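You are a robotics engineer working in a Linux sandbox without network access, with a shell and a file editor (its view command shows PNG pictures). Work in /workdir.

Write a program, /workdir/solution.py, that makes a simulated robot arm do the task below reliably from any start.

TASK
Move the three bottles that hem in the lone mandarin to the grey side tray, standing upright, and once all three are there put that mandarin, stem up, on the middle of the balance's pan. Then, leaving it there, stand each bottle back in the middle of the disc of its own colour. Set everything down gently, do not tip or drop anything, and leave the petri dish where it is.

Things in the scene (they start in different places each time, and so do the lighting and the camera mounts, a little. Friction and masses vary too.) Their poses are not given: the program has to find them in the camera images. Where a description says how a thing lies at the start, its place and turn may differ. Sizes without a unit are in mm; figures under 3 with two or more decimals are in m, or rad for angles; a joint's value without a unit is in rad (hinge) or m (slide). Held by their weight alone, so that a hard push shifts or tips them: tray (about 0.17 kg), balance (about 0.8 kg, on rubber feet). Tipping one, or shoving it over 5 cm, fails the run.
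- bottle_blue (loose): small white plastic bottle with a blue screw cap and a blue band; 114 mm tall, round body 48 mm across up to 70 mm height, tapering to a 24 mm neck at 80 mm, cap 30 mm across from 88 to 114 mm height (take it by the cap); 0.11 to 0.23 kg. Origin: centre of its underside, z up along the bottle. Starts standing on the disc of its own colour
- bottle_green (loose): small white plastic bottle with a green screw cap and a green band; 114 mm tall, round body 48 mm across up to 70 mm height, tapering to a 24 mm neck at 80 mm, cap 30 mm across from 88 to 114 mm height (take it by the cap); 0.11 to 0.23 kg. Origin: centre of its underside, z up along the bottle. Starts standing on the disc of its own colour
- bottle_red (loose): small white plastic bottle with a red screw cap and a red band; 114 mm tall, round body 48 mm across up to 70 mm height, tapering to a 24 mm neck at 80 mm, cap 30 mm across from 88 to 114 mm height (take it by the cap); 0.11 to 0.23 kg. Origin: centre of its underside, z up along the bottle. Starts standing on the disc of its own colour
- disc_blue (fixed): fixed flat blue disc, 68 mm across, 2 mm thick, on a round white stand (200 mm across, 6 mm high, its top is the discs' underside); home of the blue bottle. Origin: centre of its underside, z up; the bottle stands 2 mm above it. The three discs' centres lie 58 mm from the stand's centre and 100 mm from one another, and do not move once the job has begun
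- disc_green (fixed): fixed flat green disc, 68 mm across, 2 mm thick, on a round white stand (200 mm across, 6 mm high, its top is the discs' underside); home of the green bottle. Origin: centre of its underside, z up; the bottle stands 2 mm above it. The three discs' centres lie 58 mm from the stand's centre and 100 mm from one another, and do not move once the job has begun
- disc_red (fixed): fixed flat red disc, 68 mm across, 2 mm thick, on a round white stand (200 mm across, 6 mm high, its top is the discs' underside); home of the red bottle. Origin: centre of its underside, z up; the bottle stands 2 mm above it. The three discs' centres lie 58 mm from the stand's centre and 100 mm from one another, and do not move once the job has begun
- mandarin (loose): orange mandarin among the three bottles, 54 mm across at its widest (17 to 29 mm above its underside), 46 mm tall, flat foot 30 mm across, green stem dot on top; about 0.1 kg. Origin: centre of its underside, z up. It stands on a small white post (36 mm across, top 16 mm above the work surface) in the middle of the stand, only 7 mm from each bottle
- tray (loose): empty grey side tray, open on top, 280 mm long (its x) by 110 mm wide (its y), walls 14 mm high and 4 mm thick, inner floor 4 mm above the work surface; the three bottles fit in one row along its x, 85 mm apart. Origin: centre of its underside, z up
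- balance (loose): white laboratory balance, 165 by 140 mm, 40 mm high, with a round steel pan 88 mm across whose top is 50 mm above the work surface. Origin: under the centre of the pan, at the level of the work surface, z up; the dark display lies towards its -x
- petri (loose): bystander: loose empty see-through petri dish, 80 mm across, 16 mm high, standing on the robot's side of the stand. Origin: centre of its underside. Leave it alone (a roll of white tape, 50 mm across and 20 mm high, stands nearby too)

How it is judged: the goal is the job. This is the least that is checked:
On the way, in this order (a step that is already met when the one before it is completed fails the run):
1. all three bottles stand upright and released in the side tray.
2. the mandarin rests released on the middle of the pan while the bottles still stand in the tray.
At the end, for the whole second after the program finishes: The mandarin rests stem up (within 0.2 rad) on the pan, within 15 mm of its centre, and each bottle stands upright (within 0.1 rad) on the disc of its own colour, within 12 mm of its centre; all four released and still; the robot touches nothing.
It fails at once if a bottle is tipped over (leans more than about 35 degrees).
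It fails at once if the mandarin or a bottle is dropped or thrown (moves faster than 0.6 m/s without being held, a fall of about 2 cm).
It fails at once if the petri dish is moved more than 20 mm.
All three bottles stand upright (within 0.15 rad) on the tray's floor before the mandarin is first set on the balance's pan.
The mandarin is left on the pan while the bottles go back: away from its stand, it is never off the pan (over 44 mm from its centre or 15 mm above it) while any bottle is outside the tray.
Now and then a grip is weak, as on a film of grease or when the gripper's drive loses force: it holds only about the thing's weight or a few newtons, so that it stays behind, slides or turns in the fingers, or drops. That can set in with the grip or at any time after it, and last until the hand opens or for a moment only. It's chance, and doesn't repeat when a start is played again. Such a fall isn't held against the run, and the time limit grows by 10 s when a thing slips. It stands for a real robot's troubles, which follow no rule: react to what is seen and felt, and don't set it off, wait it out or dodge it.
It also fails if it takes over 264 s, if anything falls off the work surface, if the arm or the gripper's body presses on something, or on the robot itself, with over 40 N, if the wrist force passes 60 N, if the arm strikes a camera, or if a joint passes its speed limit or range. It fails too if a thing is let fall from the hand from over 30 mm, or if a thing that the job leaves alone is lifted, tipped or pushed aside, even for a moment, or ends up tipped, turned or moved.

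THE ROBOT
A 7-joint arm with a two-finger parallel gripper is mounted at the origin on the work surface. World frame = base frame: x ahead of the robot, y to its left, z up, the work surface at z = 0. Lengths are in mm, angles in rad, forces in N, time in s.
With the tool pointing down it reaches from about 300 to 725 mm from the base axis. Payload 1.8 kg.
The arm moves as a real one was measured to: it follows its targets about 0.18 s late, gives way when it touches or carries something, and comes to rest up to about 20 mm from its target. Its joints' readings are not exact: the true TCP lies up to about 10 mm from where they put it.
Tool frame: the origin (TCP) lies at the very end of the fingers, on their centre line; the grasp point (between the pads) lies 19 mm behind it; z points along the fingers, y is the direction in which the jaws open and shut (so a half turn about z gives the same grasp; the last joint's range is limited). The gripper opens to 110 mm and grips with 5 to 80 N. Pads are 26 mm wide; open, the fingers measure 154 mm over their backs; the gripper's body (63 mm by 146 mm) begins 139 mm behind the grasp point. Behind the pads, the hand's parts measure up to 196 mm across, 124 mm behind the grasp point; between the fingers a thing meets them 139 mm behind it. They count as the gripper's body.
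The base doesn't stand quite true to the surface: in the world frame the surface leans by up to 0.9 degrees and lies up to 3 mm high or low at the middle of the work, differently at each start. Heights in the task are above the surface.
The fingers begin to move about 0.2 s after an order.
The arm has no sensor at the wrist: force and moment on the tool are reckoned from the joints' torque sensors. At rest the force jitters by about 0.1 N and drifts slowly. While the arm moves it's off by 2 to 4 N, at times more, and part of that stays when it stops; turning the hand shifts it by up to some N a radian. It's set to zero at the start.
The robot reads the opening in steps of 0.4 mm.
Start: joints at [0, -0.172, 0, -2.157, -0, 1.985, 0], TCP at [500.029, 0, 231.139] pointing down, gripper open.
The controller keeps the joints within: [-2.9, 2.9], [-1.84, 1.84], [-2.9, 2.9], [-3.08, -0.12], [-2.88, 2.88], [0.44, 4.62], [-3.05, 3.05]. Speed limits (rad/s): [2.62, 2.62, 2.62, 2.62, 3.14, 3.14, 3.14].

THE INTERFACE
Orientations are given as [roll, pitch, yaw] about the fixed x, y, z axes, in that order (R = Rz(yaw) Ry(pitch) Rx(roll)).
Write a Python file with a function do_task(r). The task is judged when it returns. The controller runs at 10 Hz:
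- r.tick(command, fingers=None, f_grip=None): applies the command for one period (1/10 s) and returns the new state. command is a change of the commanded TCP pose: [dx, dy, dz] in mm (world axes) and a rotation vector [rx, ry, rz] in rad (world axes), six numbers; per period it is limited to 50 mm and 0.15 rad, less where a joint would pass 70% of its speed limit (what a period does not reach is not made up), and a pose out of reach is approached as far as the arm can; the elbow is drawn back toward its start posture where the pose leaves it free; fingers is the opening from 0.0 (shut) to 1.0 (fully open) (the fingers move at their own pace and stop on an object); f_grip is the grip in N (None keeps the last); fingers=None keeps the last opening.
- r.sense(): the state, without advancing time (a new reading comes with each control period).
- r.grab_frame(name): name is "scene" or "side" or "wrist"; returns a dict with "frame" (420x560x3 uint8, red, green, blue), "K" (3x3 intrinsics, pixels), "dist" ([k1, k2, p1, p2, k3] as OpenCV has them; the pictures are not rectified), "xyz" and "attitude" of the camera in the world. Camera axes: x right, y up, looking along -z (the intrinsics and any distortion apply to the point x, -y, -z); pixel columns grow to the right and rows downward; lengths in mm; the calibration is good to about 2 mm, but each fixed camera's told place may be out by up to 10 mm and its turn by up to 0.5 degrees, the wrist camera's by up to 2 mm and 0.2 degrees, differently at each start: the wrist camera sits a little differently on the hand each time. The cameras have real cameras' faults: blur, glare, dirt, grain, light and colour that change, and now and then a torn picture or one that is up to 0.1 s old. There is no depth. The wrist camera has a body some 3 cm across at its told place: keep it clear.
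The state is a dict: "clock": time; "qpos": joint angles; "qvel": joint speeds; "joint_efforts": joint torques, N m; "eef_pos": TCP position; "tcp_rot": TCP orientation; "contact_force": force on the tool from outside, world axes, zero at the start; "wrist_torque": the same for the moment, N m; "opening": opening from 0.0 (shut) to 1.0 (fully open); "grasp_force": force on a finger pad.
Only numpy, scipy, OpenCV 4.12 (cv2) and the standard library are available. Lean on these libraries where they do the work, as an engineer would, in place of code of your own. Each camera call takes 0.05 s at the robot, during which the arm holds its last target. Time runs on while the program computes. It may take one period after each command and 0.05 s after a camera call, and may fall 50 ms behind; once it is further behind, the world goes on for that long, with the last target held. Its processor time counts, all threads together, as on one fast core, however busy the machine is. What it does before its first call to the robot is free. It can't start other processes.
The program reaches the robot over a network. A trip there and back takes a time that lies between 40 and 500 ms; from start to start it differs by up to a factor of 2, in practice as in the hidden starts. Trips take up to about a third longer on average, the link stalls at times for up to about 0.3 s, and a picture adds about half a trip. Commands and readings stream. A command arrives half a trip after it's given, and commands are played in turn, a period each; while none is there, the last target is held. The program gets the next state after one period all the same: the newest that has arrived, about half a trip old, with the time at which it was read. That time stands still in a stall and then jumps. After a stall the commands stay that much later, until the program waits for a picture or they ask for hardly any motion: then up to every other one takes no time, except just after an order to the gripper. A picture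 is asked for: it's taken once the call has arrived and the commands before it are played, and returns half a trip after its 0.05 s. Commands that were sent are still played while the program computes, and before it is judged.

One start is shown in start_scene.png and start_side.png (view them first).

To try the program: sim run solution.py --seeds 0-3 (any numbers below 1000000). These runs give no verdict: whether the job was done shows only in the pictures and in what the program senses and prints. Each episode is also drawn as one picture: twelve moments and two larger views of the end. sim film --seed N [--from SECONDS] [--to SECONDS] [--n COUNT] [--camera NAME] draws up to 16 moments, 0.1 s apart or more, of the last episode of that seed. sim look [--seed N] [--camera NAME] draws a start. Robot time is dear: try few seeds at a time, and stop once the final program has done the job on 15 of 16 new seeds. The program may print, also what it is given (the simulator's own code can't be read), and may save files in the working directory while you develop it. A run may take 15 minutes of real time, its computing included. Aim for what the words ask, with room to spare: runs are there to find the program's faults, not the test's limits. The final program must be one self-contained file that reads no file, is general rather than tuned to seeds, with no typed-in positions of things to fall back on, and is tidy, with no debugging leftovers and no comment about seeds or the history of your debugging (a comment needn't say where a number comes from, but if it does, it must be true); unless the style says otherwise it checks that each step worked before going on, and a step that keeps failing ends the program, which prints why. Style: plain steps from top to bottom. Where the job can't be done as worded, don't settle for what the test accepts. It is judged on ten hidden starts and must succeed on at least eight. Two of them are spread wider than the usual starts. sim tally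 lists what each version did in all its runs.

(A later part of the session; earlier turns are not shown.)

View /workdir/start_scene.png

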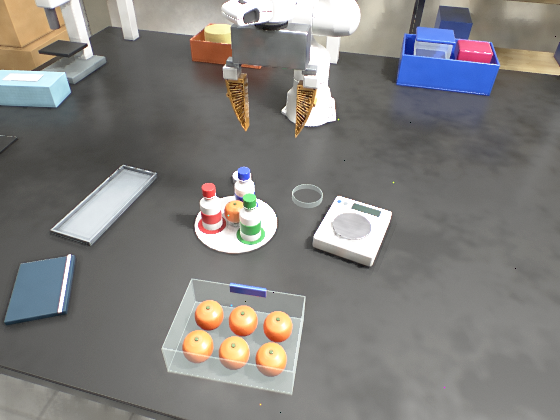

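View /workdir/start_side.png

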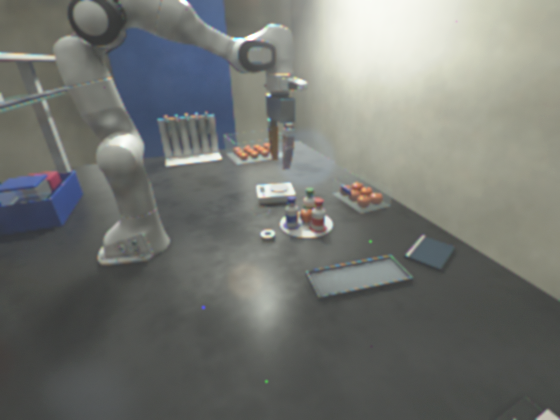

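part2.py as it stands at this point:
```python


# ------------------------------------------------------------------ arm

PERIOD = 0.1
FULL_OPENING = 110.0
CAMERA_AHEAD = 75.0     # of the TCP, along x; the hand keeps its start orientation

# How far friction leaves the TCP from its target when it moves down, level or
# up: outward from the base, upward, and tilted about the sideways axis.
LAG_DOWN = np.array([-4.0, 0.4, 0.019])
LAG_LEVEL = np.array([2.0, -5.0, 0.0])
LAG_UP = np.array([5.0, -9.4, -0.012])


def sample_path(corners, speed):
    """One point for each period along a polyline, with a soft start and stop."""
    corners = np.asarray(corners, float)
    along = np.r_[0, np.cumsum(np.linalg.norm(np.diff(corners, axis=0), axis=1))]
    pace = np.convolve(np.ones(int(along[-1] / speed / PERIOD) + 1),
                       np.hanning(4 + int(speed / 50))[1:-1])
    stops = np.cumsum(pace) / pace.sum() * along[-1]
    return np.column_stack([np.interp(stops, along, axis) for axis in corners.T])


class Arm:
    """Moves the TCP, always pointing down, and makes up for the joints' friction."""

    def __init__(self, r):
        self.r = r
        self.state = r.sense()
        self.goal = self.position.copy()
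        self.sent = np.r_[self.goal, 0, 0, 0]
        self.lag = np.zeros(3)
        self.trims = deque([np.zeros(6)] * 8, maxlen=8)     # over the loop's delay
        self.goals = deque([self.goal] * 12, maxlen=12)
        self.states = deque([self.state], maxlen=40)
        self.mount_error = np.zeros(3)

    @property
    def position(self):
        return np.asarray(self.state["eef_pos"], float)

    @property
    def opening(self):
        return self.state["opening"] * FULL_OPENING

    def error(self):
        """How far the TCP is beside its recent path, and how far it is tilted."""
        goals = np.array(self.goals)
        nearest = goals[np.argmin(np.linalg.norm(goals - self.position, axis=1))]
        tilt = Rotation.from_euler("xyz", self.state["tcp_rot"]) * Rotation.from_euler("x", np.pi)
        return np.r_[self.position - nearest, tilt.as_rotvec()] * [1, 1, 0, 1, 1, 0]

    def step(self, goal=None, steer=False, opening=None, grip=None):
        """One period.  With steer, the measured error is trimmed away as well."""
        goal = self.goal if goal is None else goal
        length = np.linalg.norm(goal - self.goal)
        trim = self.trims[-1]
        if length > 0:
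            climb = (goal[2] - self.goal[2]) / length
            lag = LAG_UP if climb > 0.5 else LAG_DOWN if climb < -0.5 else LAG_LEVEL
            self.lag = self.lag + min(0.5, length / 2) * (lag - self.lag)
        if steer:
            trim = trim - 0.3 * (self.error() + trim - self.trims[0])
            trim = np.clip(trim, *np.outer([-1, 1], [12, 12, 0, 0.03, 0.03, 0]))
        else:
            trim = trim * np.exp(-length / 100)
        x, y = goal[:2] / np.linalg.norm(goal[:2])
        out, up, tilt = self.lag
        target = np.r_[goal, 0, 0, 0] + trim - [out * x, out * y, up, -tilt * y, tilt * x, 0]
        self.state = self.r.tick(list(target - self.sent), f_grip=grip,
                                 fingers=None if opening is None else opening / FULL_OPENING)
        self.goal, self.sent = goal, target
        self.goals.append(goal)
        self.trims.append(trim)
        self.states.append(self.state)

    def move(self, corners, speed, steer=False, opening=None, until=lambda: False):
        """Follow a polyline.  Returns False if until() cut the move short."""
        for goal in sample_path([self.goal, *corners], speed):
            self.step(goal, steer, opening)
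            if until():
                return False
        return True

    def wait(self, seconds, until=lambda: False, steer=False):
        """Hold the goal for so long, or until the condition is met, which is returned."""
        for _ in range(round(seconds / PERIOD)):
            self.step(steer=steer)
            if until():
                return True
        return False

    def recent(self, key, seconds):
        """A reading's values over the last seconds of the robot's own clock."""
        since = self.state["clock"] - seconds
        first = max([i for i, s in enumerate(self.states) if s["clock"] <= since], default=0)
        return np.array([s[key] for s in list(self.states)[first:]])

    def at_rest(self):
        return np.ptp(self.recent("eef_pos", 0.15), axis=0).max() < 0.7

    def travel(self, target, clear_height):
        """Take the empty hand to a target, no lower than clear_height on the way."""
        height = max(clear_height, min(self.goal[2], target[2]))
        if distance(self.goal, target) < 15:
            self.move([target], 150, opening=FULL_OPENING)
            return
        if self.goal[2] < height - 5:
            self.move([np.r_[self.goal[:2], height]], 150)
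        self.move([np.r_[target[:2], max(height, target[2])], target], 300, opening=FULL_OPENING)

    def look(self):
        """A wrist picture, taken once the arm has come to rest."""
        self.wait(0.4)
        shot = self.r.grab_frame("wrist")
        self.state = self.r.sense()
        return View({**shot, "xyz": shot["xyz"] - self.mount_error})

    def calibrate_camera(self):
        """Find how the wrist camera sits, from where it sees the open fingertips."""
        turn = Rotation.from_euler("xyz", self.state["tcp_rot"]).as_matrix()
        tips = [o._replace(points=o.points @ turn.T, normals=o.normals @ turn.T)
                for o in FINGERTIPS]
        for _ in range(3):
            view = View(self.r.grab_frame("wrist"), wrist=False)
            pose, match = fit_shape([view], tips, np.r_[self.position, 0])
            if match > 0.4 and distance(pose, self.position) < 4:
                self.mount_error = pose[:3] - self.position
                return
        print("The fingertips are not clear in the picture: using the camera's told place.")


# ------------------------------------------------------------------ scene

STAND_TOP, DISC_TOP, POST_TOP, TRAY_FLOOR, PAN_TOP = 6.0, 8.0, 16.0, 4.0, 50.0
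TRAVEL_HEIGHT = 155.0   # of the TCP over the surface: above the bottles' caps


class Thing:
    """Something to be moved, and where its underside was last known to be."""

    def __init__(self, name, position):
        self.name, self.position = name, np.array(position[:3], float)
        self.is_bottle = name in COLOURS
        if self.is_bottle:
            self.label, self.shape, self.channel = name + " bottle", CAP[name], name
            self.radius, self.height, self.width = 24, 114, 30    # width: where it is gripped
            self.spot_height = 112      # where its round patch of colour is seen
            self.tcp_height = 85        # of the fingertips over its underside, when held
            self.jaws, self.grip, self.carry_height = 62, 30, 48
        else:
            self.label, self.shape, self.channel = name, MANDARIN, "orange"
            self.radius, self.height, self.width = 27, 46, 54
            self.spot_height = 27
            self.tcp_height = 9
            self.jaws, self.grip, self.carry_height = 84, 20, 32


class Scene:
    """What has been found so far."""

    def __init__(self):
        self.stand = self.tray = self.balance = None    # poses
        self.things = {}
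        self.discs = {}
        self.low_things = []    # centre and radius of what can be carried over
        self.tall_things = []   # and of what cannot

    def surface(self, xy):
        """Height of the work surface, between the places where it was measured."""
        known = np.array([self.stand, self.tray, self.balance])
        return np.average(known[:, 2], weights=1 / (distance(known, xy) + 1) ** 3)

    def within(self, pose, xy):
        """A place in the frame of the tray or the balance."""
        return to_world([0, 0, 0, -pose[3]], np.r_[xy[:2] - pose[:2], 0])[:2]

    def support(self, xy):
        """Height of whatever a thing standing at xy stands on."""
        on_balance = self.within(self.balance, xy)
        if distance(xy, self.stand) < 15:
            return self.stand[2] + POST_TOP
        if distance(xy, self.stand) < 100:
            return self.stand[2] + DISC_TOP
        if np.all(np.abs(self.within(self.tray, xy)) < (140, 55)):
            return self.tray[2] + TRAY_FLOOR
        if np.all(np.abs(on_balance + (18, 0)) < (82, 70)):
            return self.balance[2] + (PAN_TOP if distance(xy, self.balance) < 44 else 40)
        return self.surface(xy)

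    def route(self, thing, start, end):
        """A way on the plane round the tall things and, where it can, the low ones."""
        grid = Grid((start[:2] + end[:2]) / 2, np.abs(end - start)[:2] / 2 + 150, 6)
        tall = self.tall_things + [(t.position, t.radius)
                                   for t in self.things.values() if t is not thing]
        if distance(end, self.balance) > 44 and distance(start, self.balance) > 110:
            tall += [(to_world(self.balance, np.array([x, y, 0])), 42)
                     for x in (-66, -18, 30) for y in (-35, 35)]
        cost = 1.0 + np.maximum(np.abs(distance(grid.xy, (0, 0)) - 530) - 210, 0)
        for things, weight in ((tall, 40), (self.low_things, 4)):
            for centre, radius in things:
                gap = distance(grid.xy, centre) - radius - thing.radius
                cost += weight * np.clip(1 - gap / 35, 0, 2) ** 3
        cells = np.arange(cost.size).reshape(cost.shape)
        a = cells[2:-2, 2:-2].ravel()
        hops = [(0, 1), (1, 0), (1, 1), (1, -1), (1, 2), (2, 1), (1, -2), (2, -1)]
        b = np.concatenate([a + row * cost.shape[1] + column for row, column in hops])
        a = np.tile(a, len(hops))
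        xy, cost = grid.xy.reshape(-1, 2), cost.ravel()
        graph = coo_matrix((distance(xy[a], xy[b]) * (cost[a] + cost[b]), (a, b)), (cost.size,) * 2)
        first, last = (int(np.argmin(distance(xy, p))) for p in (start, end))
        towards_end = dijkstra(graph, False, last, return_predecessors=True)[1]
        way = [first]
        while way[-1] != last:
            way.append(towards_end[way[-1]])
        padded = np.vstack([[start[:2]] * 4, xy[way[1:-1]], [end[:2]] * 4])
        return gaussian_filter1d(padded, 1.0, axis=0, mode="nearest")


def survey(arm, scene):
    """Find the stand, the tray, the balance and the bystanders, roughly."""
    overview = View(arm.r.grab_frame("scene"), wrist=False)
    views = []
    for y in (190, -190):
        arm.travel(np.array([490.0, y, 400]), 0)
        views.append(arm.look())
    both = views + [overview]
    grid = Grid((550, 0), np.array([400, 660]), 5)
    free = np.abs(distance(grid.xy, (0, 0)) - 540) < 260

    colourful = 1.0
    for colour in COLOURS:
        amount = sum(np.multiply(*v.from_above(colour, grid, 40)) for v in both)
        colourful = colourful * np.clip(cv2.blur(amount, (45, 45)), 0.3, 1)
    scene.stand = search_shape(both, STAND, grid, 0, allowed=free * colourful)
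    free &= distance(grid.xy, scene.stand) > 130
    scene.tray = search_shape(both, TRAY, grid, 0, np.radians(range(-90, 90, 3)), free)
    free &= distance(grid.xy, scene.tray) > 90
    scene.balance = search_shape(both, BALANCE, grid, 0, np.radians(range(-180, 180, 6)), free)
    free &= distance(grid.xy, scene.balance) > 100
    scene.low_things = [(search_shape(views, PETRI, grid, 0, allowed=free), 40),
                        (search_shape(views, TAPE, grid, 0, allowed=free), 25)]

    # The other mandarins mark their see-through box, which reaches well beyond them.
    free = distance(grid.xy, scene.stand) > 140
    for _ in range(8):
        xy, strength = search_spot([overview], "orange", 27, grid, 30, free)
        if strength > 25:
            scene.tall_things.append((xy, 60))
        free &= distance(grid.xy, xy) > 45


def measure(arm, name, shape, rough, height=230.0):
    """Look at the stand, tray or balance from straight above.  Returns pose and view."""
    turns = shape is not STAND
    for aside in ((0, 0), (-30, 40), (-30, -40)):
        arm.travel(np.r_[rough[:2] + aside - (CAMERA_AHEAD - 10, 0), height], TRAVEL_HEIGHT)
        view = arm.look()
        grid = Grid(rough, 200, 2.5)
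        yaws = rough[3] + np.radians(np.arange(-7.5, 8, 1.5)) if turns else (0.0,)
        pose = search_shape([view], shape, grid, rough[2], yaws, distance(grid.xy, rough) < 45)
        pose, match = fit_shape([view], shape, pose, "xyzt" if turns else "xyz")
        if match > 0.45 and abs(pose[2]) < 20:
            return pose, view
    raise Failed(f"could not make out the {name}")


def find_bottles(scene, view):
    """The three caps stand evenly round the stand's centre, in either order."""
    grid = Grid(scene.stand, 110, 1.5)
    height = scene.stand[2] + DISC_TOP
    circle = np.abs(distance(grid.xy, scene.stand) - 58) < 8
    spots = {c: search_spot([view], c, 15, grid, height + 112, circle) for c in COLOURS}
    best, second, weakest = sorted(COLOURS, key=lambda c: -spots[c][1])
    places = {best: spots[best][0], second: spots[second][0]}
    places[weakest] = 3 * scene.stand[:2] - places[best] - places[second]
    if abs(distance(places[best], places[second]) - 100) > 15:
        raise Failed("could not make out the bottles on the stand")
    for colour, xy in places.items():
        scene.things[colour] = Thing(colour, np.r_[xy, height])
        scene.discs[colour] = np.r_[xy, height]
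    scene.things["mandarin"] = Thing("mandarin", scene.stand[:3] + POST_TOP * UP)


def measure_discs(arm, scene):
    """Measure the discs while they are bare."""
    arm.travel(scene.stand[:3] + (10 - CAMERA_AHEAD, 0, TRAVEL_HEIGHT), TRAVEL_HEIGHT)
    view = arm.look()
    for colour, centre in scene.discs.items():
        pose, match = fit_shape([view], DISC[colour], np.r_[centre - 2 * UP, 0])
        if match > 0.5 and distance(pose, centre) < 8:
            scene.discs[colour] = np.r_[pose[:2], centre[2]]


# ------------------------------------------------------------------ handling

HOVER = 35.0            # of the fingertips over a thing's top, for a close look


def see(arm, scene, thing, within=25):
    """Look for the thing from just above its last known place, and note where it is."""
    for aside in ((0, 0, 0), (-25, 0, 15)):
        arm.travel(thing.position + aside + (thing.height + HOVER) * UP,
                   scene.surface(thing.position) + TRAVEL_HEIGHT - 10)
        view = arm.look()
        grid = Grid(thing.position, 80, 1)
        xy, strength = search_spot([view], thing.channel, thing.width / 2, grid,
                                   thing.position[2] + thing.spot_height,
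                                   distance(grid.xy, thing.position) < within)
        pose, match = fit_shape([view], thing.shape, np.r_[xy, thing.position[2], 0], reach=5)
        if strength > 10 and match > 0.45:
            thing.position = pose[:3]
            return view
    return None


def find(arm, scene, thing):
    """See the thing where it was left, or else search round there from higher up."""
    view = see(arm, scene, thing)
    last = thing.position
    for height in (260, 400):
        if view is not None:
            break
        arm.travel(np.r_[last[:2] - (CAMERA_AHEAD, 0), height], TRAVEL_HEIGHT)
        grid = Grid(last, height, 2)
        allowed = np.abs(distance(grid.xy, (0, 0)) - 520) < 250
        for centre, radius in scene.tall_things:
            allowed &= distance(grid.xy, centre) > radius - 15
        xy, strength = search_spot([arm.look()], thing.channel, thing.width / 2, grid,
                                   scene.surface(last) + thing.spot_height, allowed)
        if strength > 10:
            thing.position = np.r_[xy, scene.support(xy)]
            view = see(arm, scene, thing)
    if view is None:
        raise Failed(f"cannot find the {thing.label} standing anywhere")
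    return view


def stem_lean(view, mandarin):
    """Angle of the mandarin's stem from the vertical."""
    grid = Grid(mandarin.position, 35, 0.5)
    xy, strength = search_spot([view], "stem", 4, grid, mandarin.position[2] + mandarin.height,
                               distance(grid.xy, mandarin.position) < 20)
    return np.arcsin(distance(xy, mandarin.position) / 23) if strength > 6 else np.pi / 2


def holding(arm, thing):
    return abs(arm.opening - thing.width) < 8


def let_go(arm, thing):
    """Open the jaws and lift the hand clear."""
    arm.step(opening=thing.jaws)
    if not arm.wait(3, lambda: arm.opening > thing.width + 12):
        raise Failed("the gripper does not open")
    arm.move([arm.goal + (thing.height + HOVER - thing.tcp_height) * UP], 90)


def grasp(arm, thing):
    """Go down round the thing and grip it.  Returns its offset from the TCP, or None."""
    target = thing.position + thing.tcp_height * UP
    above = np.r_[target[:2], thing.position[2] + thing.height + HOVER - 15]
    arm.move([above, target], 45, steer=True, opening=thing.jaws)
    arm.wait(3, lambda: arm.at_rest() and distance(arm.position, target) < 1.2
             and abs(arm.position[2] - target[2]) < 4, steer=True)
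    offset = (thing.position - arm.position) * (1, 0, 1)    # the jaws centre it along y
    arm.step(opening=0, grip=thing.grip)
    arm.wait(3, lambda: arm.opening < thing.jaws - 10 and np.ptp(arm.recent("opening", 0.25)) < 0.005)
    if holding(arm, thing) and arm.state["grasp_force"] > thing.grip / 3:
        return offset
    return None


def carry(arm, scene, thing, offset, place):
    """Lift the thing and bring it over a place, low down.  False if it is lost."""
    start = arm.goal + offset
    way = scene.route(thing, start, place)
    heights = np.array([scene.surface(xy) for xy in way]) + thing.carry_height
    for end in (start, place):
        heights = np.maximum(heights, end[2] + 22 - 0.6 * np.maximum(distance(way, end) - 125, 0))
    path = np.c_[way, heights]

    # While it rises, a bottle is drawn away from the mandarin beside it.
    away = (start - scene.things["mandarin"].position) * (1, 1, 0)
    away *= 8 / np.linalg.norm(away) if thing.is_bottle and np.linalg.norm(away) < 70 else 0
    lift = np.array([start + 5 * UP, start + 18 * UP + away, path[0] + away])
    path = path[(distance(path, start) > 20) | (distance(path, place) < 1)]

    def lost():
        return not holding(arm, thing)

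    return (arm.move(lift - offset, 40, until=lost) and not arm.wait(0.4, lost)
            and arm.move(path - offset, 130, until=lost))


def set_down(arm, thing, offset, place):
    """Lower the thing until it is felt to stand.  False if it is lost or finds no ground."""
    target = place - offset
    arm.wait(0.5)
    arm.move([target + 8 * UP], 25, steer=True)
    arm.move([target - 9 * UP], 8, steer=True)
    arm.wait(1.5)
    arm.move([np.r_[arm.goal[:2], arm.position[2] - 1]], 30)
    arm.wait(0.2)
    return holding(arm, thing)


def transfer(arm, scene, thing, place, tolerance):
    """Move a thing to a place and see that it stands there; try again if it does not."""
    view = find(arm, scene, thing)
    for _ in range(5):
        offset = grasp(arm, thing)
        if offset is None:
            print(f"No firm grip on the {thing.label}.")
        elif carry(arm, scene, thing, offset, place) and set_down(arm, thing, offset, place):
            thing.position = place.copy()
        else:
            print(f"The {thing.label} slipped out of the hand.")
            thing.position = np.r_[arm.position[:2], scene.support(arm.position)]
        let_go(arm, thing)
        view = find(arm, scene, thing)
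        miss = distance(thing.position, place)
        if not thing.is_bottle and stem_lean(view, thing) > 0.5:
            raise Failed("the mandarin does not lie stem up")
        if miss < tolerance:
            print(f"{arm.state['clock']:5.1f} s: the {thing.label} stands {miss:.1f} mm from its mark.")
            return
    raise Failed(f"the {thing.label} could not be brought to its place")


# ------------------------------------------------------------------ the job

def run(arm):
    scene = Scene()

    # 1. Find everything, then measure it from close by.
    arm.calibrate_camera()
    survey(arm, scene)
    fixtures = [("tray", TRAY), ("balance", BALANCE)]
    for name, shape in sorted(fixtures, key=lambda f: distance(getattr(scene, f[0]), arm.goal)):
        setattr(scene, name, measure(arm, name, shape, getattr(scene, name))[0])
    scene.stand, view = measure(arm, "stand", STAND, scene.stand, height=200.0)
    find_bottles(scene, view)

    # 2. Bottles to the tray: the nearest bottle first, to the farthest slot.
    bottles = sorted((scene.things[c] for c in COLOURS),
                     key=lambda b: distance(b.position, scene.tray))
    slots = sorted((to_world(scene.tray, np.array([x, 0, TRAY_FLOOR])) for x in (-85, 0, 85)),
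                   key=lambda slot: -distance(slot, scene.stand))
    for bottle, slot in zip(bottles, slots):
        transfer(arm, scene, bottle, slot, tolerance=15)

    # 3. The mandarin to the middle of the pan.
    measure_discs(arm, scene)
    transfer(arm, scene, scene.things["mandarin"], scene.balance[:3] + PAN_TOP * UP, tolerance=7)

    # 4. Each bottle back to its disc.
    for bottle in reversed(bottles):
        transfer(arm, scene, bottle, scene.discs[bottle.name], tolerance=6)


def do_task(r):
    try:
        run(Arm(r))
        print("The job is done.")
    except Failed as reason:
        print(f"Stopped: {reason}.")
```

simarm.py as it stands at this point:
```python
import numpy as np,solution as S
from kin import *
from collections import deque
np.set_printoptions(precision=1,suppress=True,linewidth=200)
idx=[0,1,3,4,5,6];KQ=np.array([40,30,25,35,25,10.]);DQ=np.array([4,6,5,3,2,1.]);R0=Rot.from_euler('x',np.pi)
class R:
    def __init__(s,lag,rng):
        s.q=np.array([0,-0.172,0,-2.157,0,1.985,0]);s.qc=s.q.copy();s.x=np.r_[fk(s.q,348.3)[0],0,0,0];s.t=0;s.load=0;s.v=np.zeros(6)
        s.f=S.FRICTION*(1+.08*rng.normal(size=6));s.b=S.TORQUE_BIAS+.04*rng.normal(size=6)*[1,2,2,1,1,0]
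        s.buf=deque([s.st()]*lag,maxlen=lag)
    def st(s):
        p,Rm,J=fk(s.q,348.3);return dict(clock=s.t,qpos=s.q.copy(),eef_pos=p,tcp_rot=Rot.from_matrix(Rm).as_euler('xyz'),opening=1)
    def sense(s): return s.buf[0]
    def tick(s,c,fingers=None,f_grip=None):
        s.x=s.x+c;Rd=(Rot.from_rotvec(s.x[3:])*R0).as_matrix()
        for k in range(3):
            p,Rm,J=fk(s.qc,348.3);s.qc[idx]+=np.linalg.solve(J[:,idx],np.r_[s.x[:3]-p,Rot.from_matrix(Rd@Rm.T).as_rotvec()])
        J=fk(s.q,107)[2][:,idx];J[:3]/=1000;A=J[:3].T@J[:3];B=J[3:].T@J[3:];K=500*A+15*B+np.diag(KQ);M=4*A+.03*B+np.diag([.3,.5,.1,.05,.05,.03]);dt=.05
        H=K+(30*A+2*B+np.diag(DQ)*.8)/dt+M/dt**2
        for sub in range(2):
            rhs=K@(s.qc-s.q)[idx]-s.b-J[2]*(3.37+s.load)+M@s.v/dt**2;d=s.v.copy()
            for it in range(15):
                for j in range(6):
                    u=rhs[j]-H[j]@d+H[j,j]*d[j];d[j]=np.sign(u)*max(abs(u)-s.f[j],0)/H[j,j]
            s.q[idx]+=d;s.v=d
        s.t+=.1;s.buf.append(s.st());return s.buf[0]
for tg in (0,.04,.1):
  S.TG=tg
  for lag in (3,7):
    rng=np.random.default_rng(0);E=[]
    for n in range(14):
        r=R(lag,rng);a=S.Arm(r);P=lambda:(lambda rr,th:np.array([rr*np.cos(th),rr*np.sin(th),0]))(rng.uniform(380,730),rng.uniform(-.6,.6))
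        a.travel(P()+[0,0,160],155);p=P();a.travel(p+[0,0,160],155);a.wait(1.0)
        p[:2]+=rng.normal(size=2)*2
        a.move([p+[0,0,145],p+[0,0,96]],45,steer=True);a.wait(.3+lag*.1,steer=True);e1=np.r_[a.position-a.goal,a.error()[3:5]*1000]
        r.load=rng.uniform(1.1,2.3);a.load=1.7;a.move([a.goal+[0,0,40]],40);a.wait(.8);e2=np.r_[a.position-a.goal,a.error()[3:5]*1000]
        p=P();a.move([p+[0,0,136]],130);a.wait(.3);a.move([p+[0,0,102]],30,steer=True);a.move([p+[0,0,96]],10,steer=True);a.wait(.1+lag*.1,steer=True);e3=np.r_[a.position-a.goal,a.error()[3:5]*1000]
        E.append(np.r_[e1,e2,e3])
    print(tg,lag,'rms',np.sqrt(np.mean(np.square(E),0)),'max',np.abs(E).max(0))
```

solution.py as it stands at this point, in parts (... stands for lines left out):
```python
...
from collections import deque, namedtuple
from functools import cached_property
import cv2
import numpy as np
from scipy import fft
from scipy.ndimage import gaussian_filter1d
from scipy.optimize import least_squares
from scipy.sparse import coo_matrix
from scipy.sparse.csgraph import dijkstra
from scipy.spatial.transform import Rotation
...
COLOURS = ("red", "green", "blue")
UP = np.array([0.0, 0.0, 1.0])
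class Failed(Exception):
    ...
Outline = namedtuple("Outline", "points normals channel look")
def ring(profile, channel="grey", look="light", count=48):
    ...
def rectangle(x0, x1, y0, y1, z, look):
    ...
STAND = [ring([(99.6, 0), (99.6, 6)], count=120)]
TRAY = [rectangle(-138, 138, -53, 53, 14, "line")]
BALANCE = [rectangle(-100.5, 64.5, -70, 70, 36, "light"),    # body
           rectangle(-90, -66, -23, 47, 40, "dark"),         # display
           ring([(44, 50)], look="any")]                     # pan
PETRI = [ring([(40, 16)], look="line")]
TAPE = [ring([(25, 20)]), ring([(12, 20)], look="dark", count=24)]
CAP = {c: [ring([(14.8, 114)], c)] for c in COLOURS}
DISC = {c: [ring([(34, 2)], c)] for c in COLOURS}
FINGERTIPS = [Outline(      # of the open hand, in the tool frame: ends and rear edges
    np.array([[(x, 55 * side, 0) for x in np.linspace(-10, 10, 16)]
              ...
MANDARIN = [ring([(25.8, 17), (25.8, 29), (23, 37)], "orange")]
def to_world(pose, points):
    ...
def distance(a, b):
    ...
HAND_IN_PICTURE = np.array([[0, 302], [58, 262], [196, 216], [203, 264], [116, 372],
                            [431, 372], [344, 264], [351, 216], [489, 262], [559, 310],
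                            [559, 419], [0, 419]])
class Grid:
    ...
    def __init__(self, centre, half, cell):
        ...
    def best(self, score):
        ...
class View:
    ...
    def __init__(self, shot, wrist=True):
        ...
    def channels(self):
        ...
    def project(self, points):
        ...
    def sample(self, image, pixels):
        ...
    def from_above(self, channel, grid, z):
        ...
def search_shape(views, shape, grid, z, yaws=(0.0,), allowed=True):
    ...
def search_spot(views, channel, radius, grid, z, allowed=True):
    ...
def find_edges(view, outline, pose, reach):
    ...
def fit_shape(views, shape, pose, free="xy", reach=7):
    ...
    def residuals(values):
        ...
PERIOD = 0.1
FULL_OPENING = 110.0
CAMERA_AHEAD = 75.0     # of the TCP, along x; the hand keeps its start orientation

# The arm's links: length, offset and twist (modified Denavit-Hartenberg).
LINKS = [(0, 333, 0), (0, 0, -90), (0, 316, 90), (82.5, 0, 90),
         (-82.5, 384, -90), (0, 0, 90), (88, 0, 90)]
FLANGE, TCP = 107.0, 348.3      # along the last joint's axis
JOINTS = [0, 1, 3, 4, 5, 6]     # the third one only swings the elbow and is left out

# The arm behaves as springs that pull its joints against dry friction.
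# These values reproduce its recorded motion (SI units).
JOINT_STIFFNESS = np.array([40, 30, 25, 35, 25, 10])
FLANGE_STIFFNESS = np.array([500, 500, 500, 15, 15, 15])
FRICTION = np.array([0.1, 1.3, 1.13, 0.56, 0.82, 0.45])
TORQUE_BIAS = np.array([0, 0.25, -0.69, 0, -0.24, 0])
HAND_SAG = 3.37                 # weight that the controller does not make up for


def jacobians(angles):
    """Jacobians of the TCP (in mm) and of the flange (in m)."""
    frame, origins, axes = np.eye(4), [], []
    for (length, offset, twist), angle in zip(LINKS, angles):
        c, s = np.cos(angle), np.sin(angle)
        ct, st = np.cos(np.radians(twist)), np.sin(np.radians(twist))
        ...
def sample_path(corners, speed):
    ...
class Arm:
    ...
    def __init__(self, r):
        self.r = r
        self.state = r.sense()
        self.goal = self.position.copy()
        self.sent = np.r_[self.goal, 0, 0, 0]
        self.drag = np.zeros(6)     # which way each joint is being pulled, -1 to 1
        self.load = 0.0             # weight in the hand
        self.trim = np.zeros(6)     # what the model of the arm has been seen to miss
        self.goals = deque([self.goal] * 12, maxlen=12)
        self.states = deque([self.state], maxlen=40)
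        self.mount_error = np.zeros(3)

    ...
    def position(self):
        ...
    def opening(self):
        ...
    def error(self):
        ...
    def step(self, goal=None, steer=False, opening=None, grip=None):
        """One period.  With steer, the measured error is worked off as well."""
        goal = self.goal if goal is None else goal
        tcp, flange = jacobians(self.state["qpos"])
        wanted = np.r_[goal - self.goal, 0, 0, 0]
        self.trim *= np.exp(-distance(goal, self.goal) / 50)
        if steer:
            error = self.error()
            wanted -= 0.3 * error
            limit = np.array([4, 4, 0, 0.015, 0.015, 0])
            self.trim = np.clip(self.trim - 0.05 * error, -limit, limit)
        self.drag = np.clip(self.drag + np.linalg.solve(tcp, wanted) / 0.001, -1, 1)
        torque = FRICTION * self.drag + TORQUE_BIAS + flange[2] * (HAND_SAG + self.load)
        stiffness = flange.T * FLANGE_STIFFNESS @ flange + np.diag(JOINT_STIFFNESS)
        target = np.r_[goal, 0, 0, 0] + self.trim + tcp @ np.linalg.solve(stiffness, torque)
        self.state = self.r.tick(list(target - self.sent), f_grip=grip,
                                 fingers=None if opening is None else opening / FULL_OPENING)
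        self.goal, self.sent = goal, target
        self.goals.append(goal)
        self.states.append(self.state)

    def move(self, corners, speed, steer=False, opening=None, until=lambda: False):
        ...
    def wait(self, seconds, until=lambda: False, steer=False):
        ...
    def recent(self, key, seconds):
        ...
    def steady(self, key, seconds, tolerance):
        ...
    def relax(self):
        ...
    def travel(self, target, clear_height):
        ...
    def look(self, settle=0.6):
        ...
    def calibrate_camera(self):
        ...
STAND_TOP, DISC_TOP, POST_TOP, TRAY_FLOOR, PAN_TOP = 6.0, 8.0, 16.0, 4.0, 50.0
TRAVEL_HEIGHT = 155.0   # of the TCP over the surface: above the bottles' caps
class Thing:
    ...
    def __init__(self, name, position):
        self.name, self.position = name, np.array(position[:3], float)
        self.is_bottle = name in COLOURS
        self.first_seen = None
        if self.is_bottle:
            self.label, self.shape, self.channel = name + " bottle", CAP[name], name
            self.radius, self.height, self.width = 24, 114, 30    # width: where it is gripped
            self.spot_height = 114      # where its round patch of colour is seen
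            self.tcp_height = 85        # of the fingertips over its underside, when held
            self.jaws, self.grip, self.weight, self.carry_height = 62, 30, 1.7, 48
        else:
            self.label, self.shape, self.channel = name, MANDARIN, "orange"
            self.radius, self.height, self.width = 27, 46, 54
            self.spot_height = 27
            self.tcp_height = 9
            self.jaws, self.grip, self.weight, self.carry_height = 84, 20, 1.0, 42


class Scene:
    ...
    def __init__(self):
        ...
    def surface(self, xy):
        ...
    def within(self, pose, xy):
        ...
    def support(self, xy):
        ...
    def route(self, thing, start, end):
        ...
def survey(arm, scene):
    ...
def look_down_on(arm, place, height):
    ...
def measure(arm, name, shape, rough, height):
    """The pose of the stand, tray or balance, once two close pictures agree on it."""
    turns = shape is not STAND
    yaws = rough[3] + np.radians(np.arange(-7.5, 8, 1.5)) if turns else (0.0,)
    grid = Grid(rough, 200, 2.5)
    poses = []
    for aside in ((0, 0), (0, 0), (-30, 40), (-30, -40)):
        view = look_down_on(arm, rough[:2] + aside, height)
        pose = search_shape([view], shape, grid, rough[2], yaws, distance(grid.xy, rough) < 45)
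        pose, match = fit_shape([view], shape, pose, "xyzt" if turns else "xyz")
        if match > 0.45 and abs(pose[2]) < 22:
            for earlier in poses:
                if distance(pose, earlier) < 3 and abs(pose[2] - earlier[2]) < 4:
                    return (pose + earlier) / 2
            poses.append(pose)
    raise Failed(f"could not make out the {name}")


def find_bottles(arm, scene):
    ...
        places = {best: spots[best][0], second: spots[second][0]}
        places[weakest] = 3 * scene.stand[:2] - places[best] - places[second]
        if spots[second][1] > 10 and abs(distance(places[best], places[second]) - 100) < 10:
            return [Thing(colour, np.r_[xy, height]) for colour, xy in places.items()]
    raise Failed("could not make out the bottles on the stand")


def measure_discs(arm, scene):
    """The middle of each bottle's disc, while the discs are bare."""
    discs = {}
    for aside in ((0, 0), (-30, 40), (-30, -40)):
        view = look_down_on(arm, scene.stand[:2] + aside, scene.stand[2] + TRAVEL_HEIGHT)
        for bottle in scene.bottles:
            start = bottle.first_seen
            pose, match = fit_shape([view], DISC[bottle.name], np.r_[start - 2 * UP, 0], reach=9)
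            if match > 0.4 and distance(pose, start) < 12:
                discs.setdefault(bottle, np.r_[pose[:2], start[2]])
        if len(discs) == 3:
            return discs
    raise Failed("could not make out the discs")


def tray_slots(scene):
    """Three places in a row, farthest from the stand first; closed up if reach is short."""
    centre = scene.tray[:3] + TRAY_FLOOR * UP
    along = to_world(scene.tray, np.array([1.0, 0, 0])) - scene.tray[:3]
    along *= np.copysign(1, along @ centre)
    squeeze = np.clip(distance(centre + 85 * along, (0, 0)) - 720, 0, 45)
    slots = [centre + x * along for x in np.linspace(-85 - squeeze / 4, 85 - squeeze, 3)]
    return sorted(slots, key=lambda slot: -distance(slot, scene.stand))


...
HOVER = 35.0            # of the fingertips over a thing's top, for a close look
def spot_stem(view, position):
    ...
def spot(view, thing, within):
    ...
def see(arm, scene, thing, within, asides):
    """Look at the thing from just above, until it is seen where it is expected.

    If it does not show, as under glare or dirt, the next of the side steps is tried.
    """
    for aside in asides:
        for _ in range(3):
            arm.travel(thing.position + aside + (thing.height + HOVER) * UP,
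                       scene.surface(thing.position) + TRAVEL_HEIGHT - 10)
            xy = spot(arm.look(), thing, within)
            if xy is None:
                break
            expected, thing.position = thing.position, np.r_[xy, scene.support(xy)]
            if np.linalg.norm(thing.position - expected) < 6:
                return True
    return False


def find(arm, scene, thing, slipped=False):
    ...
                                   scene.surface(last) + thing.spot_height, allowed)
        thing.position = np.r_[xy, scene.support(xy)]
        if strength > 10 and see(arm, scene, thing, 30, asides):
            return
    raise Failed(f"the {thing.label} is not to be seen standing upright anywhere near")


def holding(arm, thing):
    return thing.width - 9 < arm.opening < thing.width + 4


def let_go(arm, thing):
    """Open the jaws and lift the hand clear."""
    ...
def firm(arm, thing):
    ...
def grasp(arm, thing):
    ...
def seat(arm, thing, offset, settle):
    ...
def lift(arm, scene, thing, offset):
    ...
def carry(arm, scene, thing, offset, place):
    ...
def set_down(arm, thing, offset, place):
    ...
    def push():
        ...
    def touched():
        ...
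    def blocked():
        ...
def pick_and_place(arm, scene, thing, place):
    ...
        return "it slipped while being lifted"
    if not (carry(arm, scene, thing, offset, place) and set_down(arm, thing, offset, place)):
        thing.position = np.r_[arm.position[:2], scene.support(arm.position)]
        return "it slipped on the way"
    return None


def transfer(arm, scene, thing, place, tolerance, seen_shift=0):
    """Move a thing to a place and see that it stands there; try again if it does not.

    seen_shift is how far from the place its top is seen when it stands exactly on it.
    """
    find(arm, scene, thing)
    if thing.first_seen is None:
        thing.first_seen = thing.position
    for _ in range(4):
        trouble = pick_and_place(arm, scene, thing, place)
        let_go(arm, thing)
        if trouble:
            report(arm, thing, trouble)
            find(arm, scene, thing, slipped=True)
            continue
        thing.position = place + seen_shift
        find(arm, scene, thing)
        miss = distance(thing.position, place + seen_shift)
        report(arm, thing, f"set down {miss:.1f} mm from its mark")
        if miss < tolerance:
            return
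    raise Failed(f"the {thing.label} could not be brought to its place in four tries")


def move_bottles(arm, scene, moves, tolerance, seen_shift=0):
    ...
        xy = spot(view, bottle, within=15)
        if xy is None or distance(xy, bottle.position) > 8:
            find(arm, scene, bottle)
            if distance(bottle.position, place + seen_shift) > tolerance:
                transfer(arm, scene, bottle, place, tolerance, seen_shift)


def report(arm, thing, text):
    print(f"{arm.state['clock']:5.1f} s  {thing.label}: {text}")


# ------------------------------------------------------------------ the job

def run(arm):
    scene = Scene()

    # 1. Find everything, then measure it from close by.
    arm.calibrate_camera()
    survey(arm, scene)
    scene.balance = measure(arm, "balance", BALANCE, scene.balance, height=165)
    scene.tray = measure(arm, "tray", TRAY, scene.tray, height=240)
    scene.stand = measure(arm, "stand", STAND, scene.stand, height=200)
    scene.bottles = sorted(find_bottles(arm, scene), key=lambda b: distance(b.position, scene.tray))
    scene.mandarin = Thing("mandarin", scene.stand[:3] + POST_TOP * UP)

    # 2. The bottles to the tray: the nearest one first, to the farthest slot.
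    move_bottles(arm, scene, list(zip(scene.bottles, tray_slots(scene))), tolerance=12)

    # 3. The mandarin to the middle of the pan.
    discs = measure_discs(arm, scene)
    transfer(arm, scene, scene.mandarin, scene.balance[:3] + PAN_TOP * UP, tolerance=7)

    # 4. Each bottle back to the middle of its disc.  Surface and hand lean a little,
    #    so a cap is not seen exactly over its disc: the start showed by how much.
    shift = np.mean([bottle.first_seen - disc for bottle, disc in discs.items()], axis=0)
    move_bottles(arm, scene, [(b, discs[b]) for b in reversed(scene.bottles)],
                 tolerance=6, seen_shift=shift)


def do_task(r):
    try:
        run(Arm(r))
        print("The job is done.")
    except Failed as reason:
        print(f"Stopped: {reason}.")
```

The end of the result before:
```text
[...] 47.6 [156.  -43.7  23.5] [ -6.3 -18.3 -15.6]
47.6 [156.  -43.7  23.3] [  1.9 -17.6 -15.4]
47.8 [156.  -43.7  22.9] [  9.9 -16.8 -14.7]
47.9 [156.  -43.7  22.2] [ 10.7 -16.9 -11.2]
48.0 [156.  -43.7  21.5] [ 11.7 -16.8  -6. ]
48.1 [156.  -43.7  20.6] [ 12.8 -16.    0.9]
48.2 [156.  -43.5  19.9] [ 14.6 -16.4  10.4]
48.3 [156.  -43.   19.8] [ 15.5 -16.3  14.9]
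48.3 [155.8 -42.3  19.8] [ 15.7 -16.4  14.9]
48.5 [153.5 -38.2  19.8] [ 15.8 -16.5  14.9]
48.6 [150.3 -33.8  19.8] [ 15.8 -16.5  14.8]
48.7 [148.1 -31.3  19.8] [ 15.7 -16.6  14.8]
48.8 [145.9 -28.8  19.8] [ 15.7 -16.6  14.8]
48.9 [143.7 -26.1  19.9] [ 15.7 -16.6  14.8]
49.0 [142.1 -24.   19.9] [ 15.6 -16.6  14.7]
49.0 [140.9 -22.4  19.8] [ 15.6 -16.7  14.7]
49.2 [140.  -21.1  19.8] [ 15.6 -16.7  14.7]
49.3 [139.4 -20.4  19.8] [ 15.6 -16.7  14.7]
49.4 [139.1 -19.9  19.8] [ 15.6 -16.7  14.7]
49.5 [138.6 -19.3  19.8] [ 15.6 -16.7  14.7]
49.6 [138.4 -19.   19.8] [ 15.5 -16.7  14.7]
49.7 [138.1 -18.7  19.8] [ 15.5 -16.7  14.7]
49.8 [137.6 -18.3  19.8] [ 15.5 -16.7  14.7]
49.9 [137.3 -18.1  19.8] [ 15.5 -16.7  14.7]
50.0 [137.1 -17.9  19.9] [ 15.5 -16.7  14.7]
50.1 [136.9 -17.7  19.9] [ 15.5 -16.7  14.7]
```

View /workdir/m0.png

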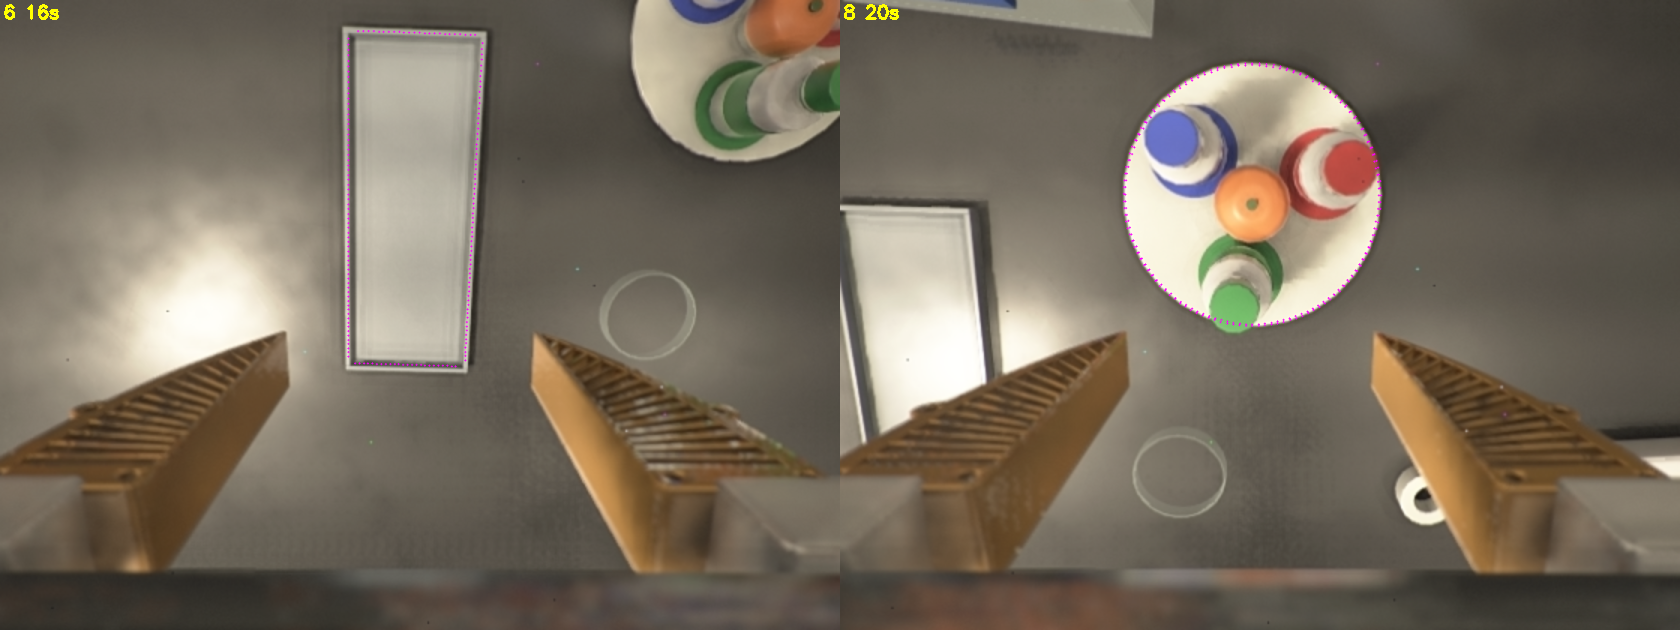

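```bash
cd /workdir; cp solution.py v4.py; python3 - <<'E'
s=open('solution.py').read()
def rep(a,b):
    global s
    assert s.count(a)==1,a
    s=s.replace(a,b)
def between(a,b,new):
    global s
    i=s.index(a);j=s.index(b,i) if b else len(s);s=s[:i]+new+s[j:]
rep('''# The arm behaves as springs that pull its joints against dry friction.
# These values reproduce its recorded motion (SI units).
''','''# The arm behaves as springs that pull its joints against dry friction; the values
# (SI units) were fitted to its recorded motion.  Friction is made up for in the
# three joints that move in the arm's own plane.  Sideways, feedback does the work.
''')
rep("[0.1, 1.3, 1.13, 0.56, 0.82, 0.45]","[0, 1.3, 1.13, 0, 0.82, 0]")
rep("        self.trim = np.zeros(6)     # what the model of the arm has been seen to miss\n","        self.trims = deque([np.zeros(6)] * 8, maxlen=8)     # feedback, over the loop's delay\n")
rep("        self.trim *= np.exp(-distance(goal, self.goal) / 50)","        trim = self.trims[-1] * np.exp(-distance(goal, self.goal) / 50)")
rep("            limit = np.array([4, 4, 0, 0.015, 0.015, 0])\n            self.trim = np.clip(self.trim - 0.05 * error, -limit, limit)\n",
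"            still_to_act = trim - self.trims[0]\n            trim = np.clip(trim - 0.15 * (error + still_to_act), -TRIM_LIMIT, TRIM_LIMIT)\n")
rep("+ self.trim + tcp","+ trim + tcp")
rep("        self.goals.append(goal)\n","        self.goals.append(goal)\n        self.trims.append(trim)\n")
rep("does not make up for\n","does not make up for\nTRIM_LIMIT = np.array([6, 6, 0, 0.02, 0.02, 0])\n")
rep('''        pose = search_shape([view], shape, grid, rough[2], yaws, distance(grid.xy, rough) < 45)
        pose, match = fit_shape([view], shape, pose, "xyzt" if turns else "xyz")
        if match > 0.45 and abs(pose[2]) < 22:''','''        start = search_shape([view], shape, grid, rough[2], yaws, distance(grid.xy, rough) < 45)
        fits = [fit_shape([view], shape, start + (0, 0, dz, 0), "xyzt" if turns else "xyz")
                for dz in (-8, 0, 8, 16)]
        pose, match = max(fits, key=lambda fit: fit[1])
        if match > 0.45 and abs(pose[2]) < 25:''')
between('def measure_discs','def tray_slots','')
rep("        self.first_seen = None\n","        self.view = None        # the last close picture of it\n")
rep("            xy = spot(arm.look(), thing, within)\n","            thing.view = arm.look()\n            xy = spot(thing.view, thing, within)\n")
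rep('''def holding(''','''def middle_of_disc(bottle):
    """The middle of the disc under a bottle that has just been seen at its start.

    It starts there, so its own place serves, unless the disc's rim is seen more
    than a few mm off: that much the lean of the surface and the camera explain.
    """
    pose, match = fit_shape([bottle.view], DISC[bottle.name],
                            np.r_[bottle.position - 2 * UP, 0], reach=6)
    off = distance(pose, bottle.position)
    if match < 0.45 or off < 4:
        return bottle.position
    return bottle.position + (1 - 4 / off) * (pose[:3] - bottle.position) * (1, 1, 0)


def holding(''')
between('def transfer(','def report','''def transfer(arm, scene, thing, place, tolerance):
    """Move a thing that has just been seen to a place, and see that it stands there."""
    for _ in range(4):
        trouble = pick_and_place(arm, scene, thing, place)
        let_go(arm, thing)
        if trouble:
            report(arm, thing, trouble)
            find(arm, scene, thing, slipped=True)
            continue
        thing.position = place
        find(arm, scene, thing)
        miss = distance(thing.position, place)
        report(arm, thing, f"set down {miss:.1f} mm from its mark")
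        if miss < tolerance:
            return
    raise Failed(f"the {thing.label} could not be brought to its place in four tries")


def check_bottles(arm, scene, places, tolerance):
    """See that all the bottles still stand at their places; put right any that does not."""
    middle = np.mean(list(places.values()), axis=0)
    view = look_down_on(arm, middle - (15, 0, 0), middle[2] + 240)
    for bottle, place in places.items():
        xy = spot(view, bottle, within=15)
        if xy is None or distance(xy, bottle.position) > 10:
            find(arm, scene, bottle)
            if distance(bottle.position, place) > tolerance:
                transfer(arm, scene, bottle, place, tolerance)


''')
between("    # 2. The bottles","def do_task",'''    # 2. The bottles to the tray: the nearest one first, to the farthest slot.
    slots, discs = dict(zip(scene.bottles, tray_slots(scene))), {}
    for bottle in scene.bottles:
        find(arm, scene, bottle)
        discs[bottle] = middle_of_disc(bottle)
        transfer(arm, scene, bottle, slots[bottle], SLOT_TOLERANCE)
    check_bottles(arm, scene, slots, SLOT_TOLERANCE)

    # 3. The mandarin to the middle of the pan.
    find(arm, scene, scene.mandarin)
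    transfer(arm, scene, scene.mandarin, scene.balance[:3] + PAN_TOP * UP, MIDDLE_TOLERANCE)

    # 4. Each bottle back to the middle of its disc.
    for bottle in reversed(scene.bottles):
        find(arm, scene, bottle)
        transfer(arm, scene, bottle, discs[bottle], MIDDLE_TOLERANCE)
    check_bottles(arm, scene, discs, MIDDLE_TOLERANCE)


''')
rep("def run(arm):","SLOT_TOLERANCE, MIDDLE_TOLERANCE = 12.0, 6.0\n\n\ndef run(arm):")
open('solution.py','w').write(s)
E
sed -i 's/^for tg in (0,.04,.1):/for tg in (0,):/; s/for lag in (3,7)/for lag in (2,5,8)/; s/s.f=S.FRICTION\*/s.f=np.array([.1,1.3,1.13,.56,.82,.45])*/' simarm.py; python3 simarm.py
cat > t6.py <<'E'
import pickle,glob,numpy as np,time
from solution import *
np.set_printoptions(precision=1,suppress=True,linewidth=220)
for fn in sorted(glob.glob('data/r_*')):
    log,fr,ev=pickle.load(open(fn,'rb'));me=[e[4][:3]-e[3][:3] for e in ev if e[0]=='fit' and e[2]=='tips'][-1];o=[]
    for nm,sh in (('tray',TRAY),('bal',BALANCE),('stand',STAND)):
        e=[e for e in ev if e[0]=='fit' and e[2]==nm][0];f=fr[e[1]];v=View(dict(f,xyz=f['xyz']-me));t=time.time()
        p,m=max([fit_shape([v],sh,e[3]+(0,0,dz,0),'xyzt' if nm!='stand' else 'xyz') for dz in (-8,0,8,16)],key=lambda x:x[1])
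        o+=[nm,p[:3]-e[4][:3],round(p[2],1),round(e[5],2),round(m,2)]
    print(fn,*o,round(time.time()-t,2))
E
python3 t6.py
```

```text
0 2 rms [0.3 0.2 0.7 0.1 0.3 0.7 0.3 0.9 0.7 2.1 0.1 0.3 0.5 0.1 0.4] max [0.4 0.4 1.4 0.3 0.6 1.4 0.8 1.9 1.5 3.8 0.4 0.4 1.  0.3 0.8]
0 5 rms [0.2 0.2 0.6 0.3 1.  0.8 0.3 0.9 0.7 2.2 0.2 0.3 0.5 0.1 0.3] max [0.4 0.4 1.  0.9 1.7 1.5 0.7 2.  1.4 3.8 0.4 0.4 0.9 0.3 0.6]
0 8 rms [0.4 0.2 0.5 0.5 1.8 0.9 0.4 1.  1.1 2.3 0.3 0.3 0.5 0.5 0.8] max [0.8 0.4 0.9 1.2 4.3 1.6 0.7 2.  3.1 4.1 0.8 0.6 0.9 1.6 1.9]
data/r_59202_0.pkl tray [-0. -0.  0.] 8.6 0.92 0.92 bal [-0. -0.  0.] 3.8 0.9 0.9 stand [ 0. -0. -0.] 7.5 0.95 0.95 0.06
data/r_60944_0.pkl tray [0.  0.  0.1] 9.4 0.96 1.0 bal [-0. -0.  0.] 6.2 0.79 0.79 stand [-0. -0.  0.] 9.7 0.94 0.94 0.06
data/r_60998_0.pkl tray [-0. -0. -0.] 13.3 0.91 0.91 bal [-0.  0. -0.] 7.7 0.9 0.9 stand [ 0. -0.  0.] 10.3 0.95 0.95 0.03
data/r_67780_0.pkl tray [0. 0. 0.] 9.4 0.92 0.92 bal [0. 0. 0.] 3.5 0.8 0.8 stand [0. 0. 0.] 9.2 0.93 0.93 0.05
data/r_6_0.pkl tray [-0.  0.  0.] 3.7 1.0 1.0 bal [0. 0. 0.] 3.9 0.9 0.9 stand [-0.  0.  0.] 4.7 0.95 0.95 0.06
data/r_71261_0.pkl tray [-0.  0.  0.] 3.1 1.0 1.0 bal [ 0. -0. -0.] 5.8 0.94 0.94 stand [ 0.  0. -0.] 3.3 0.95 0.95 0.06
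data/r_73246_0.pkl tray [0. 0. 0.] 10.5 1.0 1.0 bal [-0.  0. -0.] 1.2 0.96 0.96 stand [0. 0. 0.] 8.9 0.95 0.95 0.06
data/r_73246_1.pkl tray [-2.   0.6  7.1] 10.4 0.79 1.0 bal [-0.  0.  0.] 1.4 0.96 0.96 stand [0. 0. 0.] 8.8 0.95 0.95 0.07
data/r_74882_0.pkl tray [ 0.  0. -0.] 4.2 0.97 0.97 bal [-0.  0. -0.] 4.2 0.96 0.96 stand [0. 0. 0.] 4.8 0.93 0.93 0.05
data/r_76839_0.pkl tray [ 0. -0.  0.] 7.3 1.0 1.0 bal [ 0. -0.  0.] -0.5 0.97 0.97 stand [-0. -0. -0.] 3.4 0.99 0.99 0.04
data/r_82495_0.pkl tray [ 0. -0.  0.] 4.1 1.0 1.0 bal [0. 0. 0.] 4.2 0.9 0.9 stand [0. 0. 0.] 4.9 0.94 0.94 0.05
```

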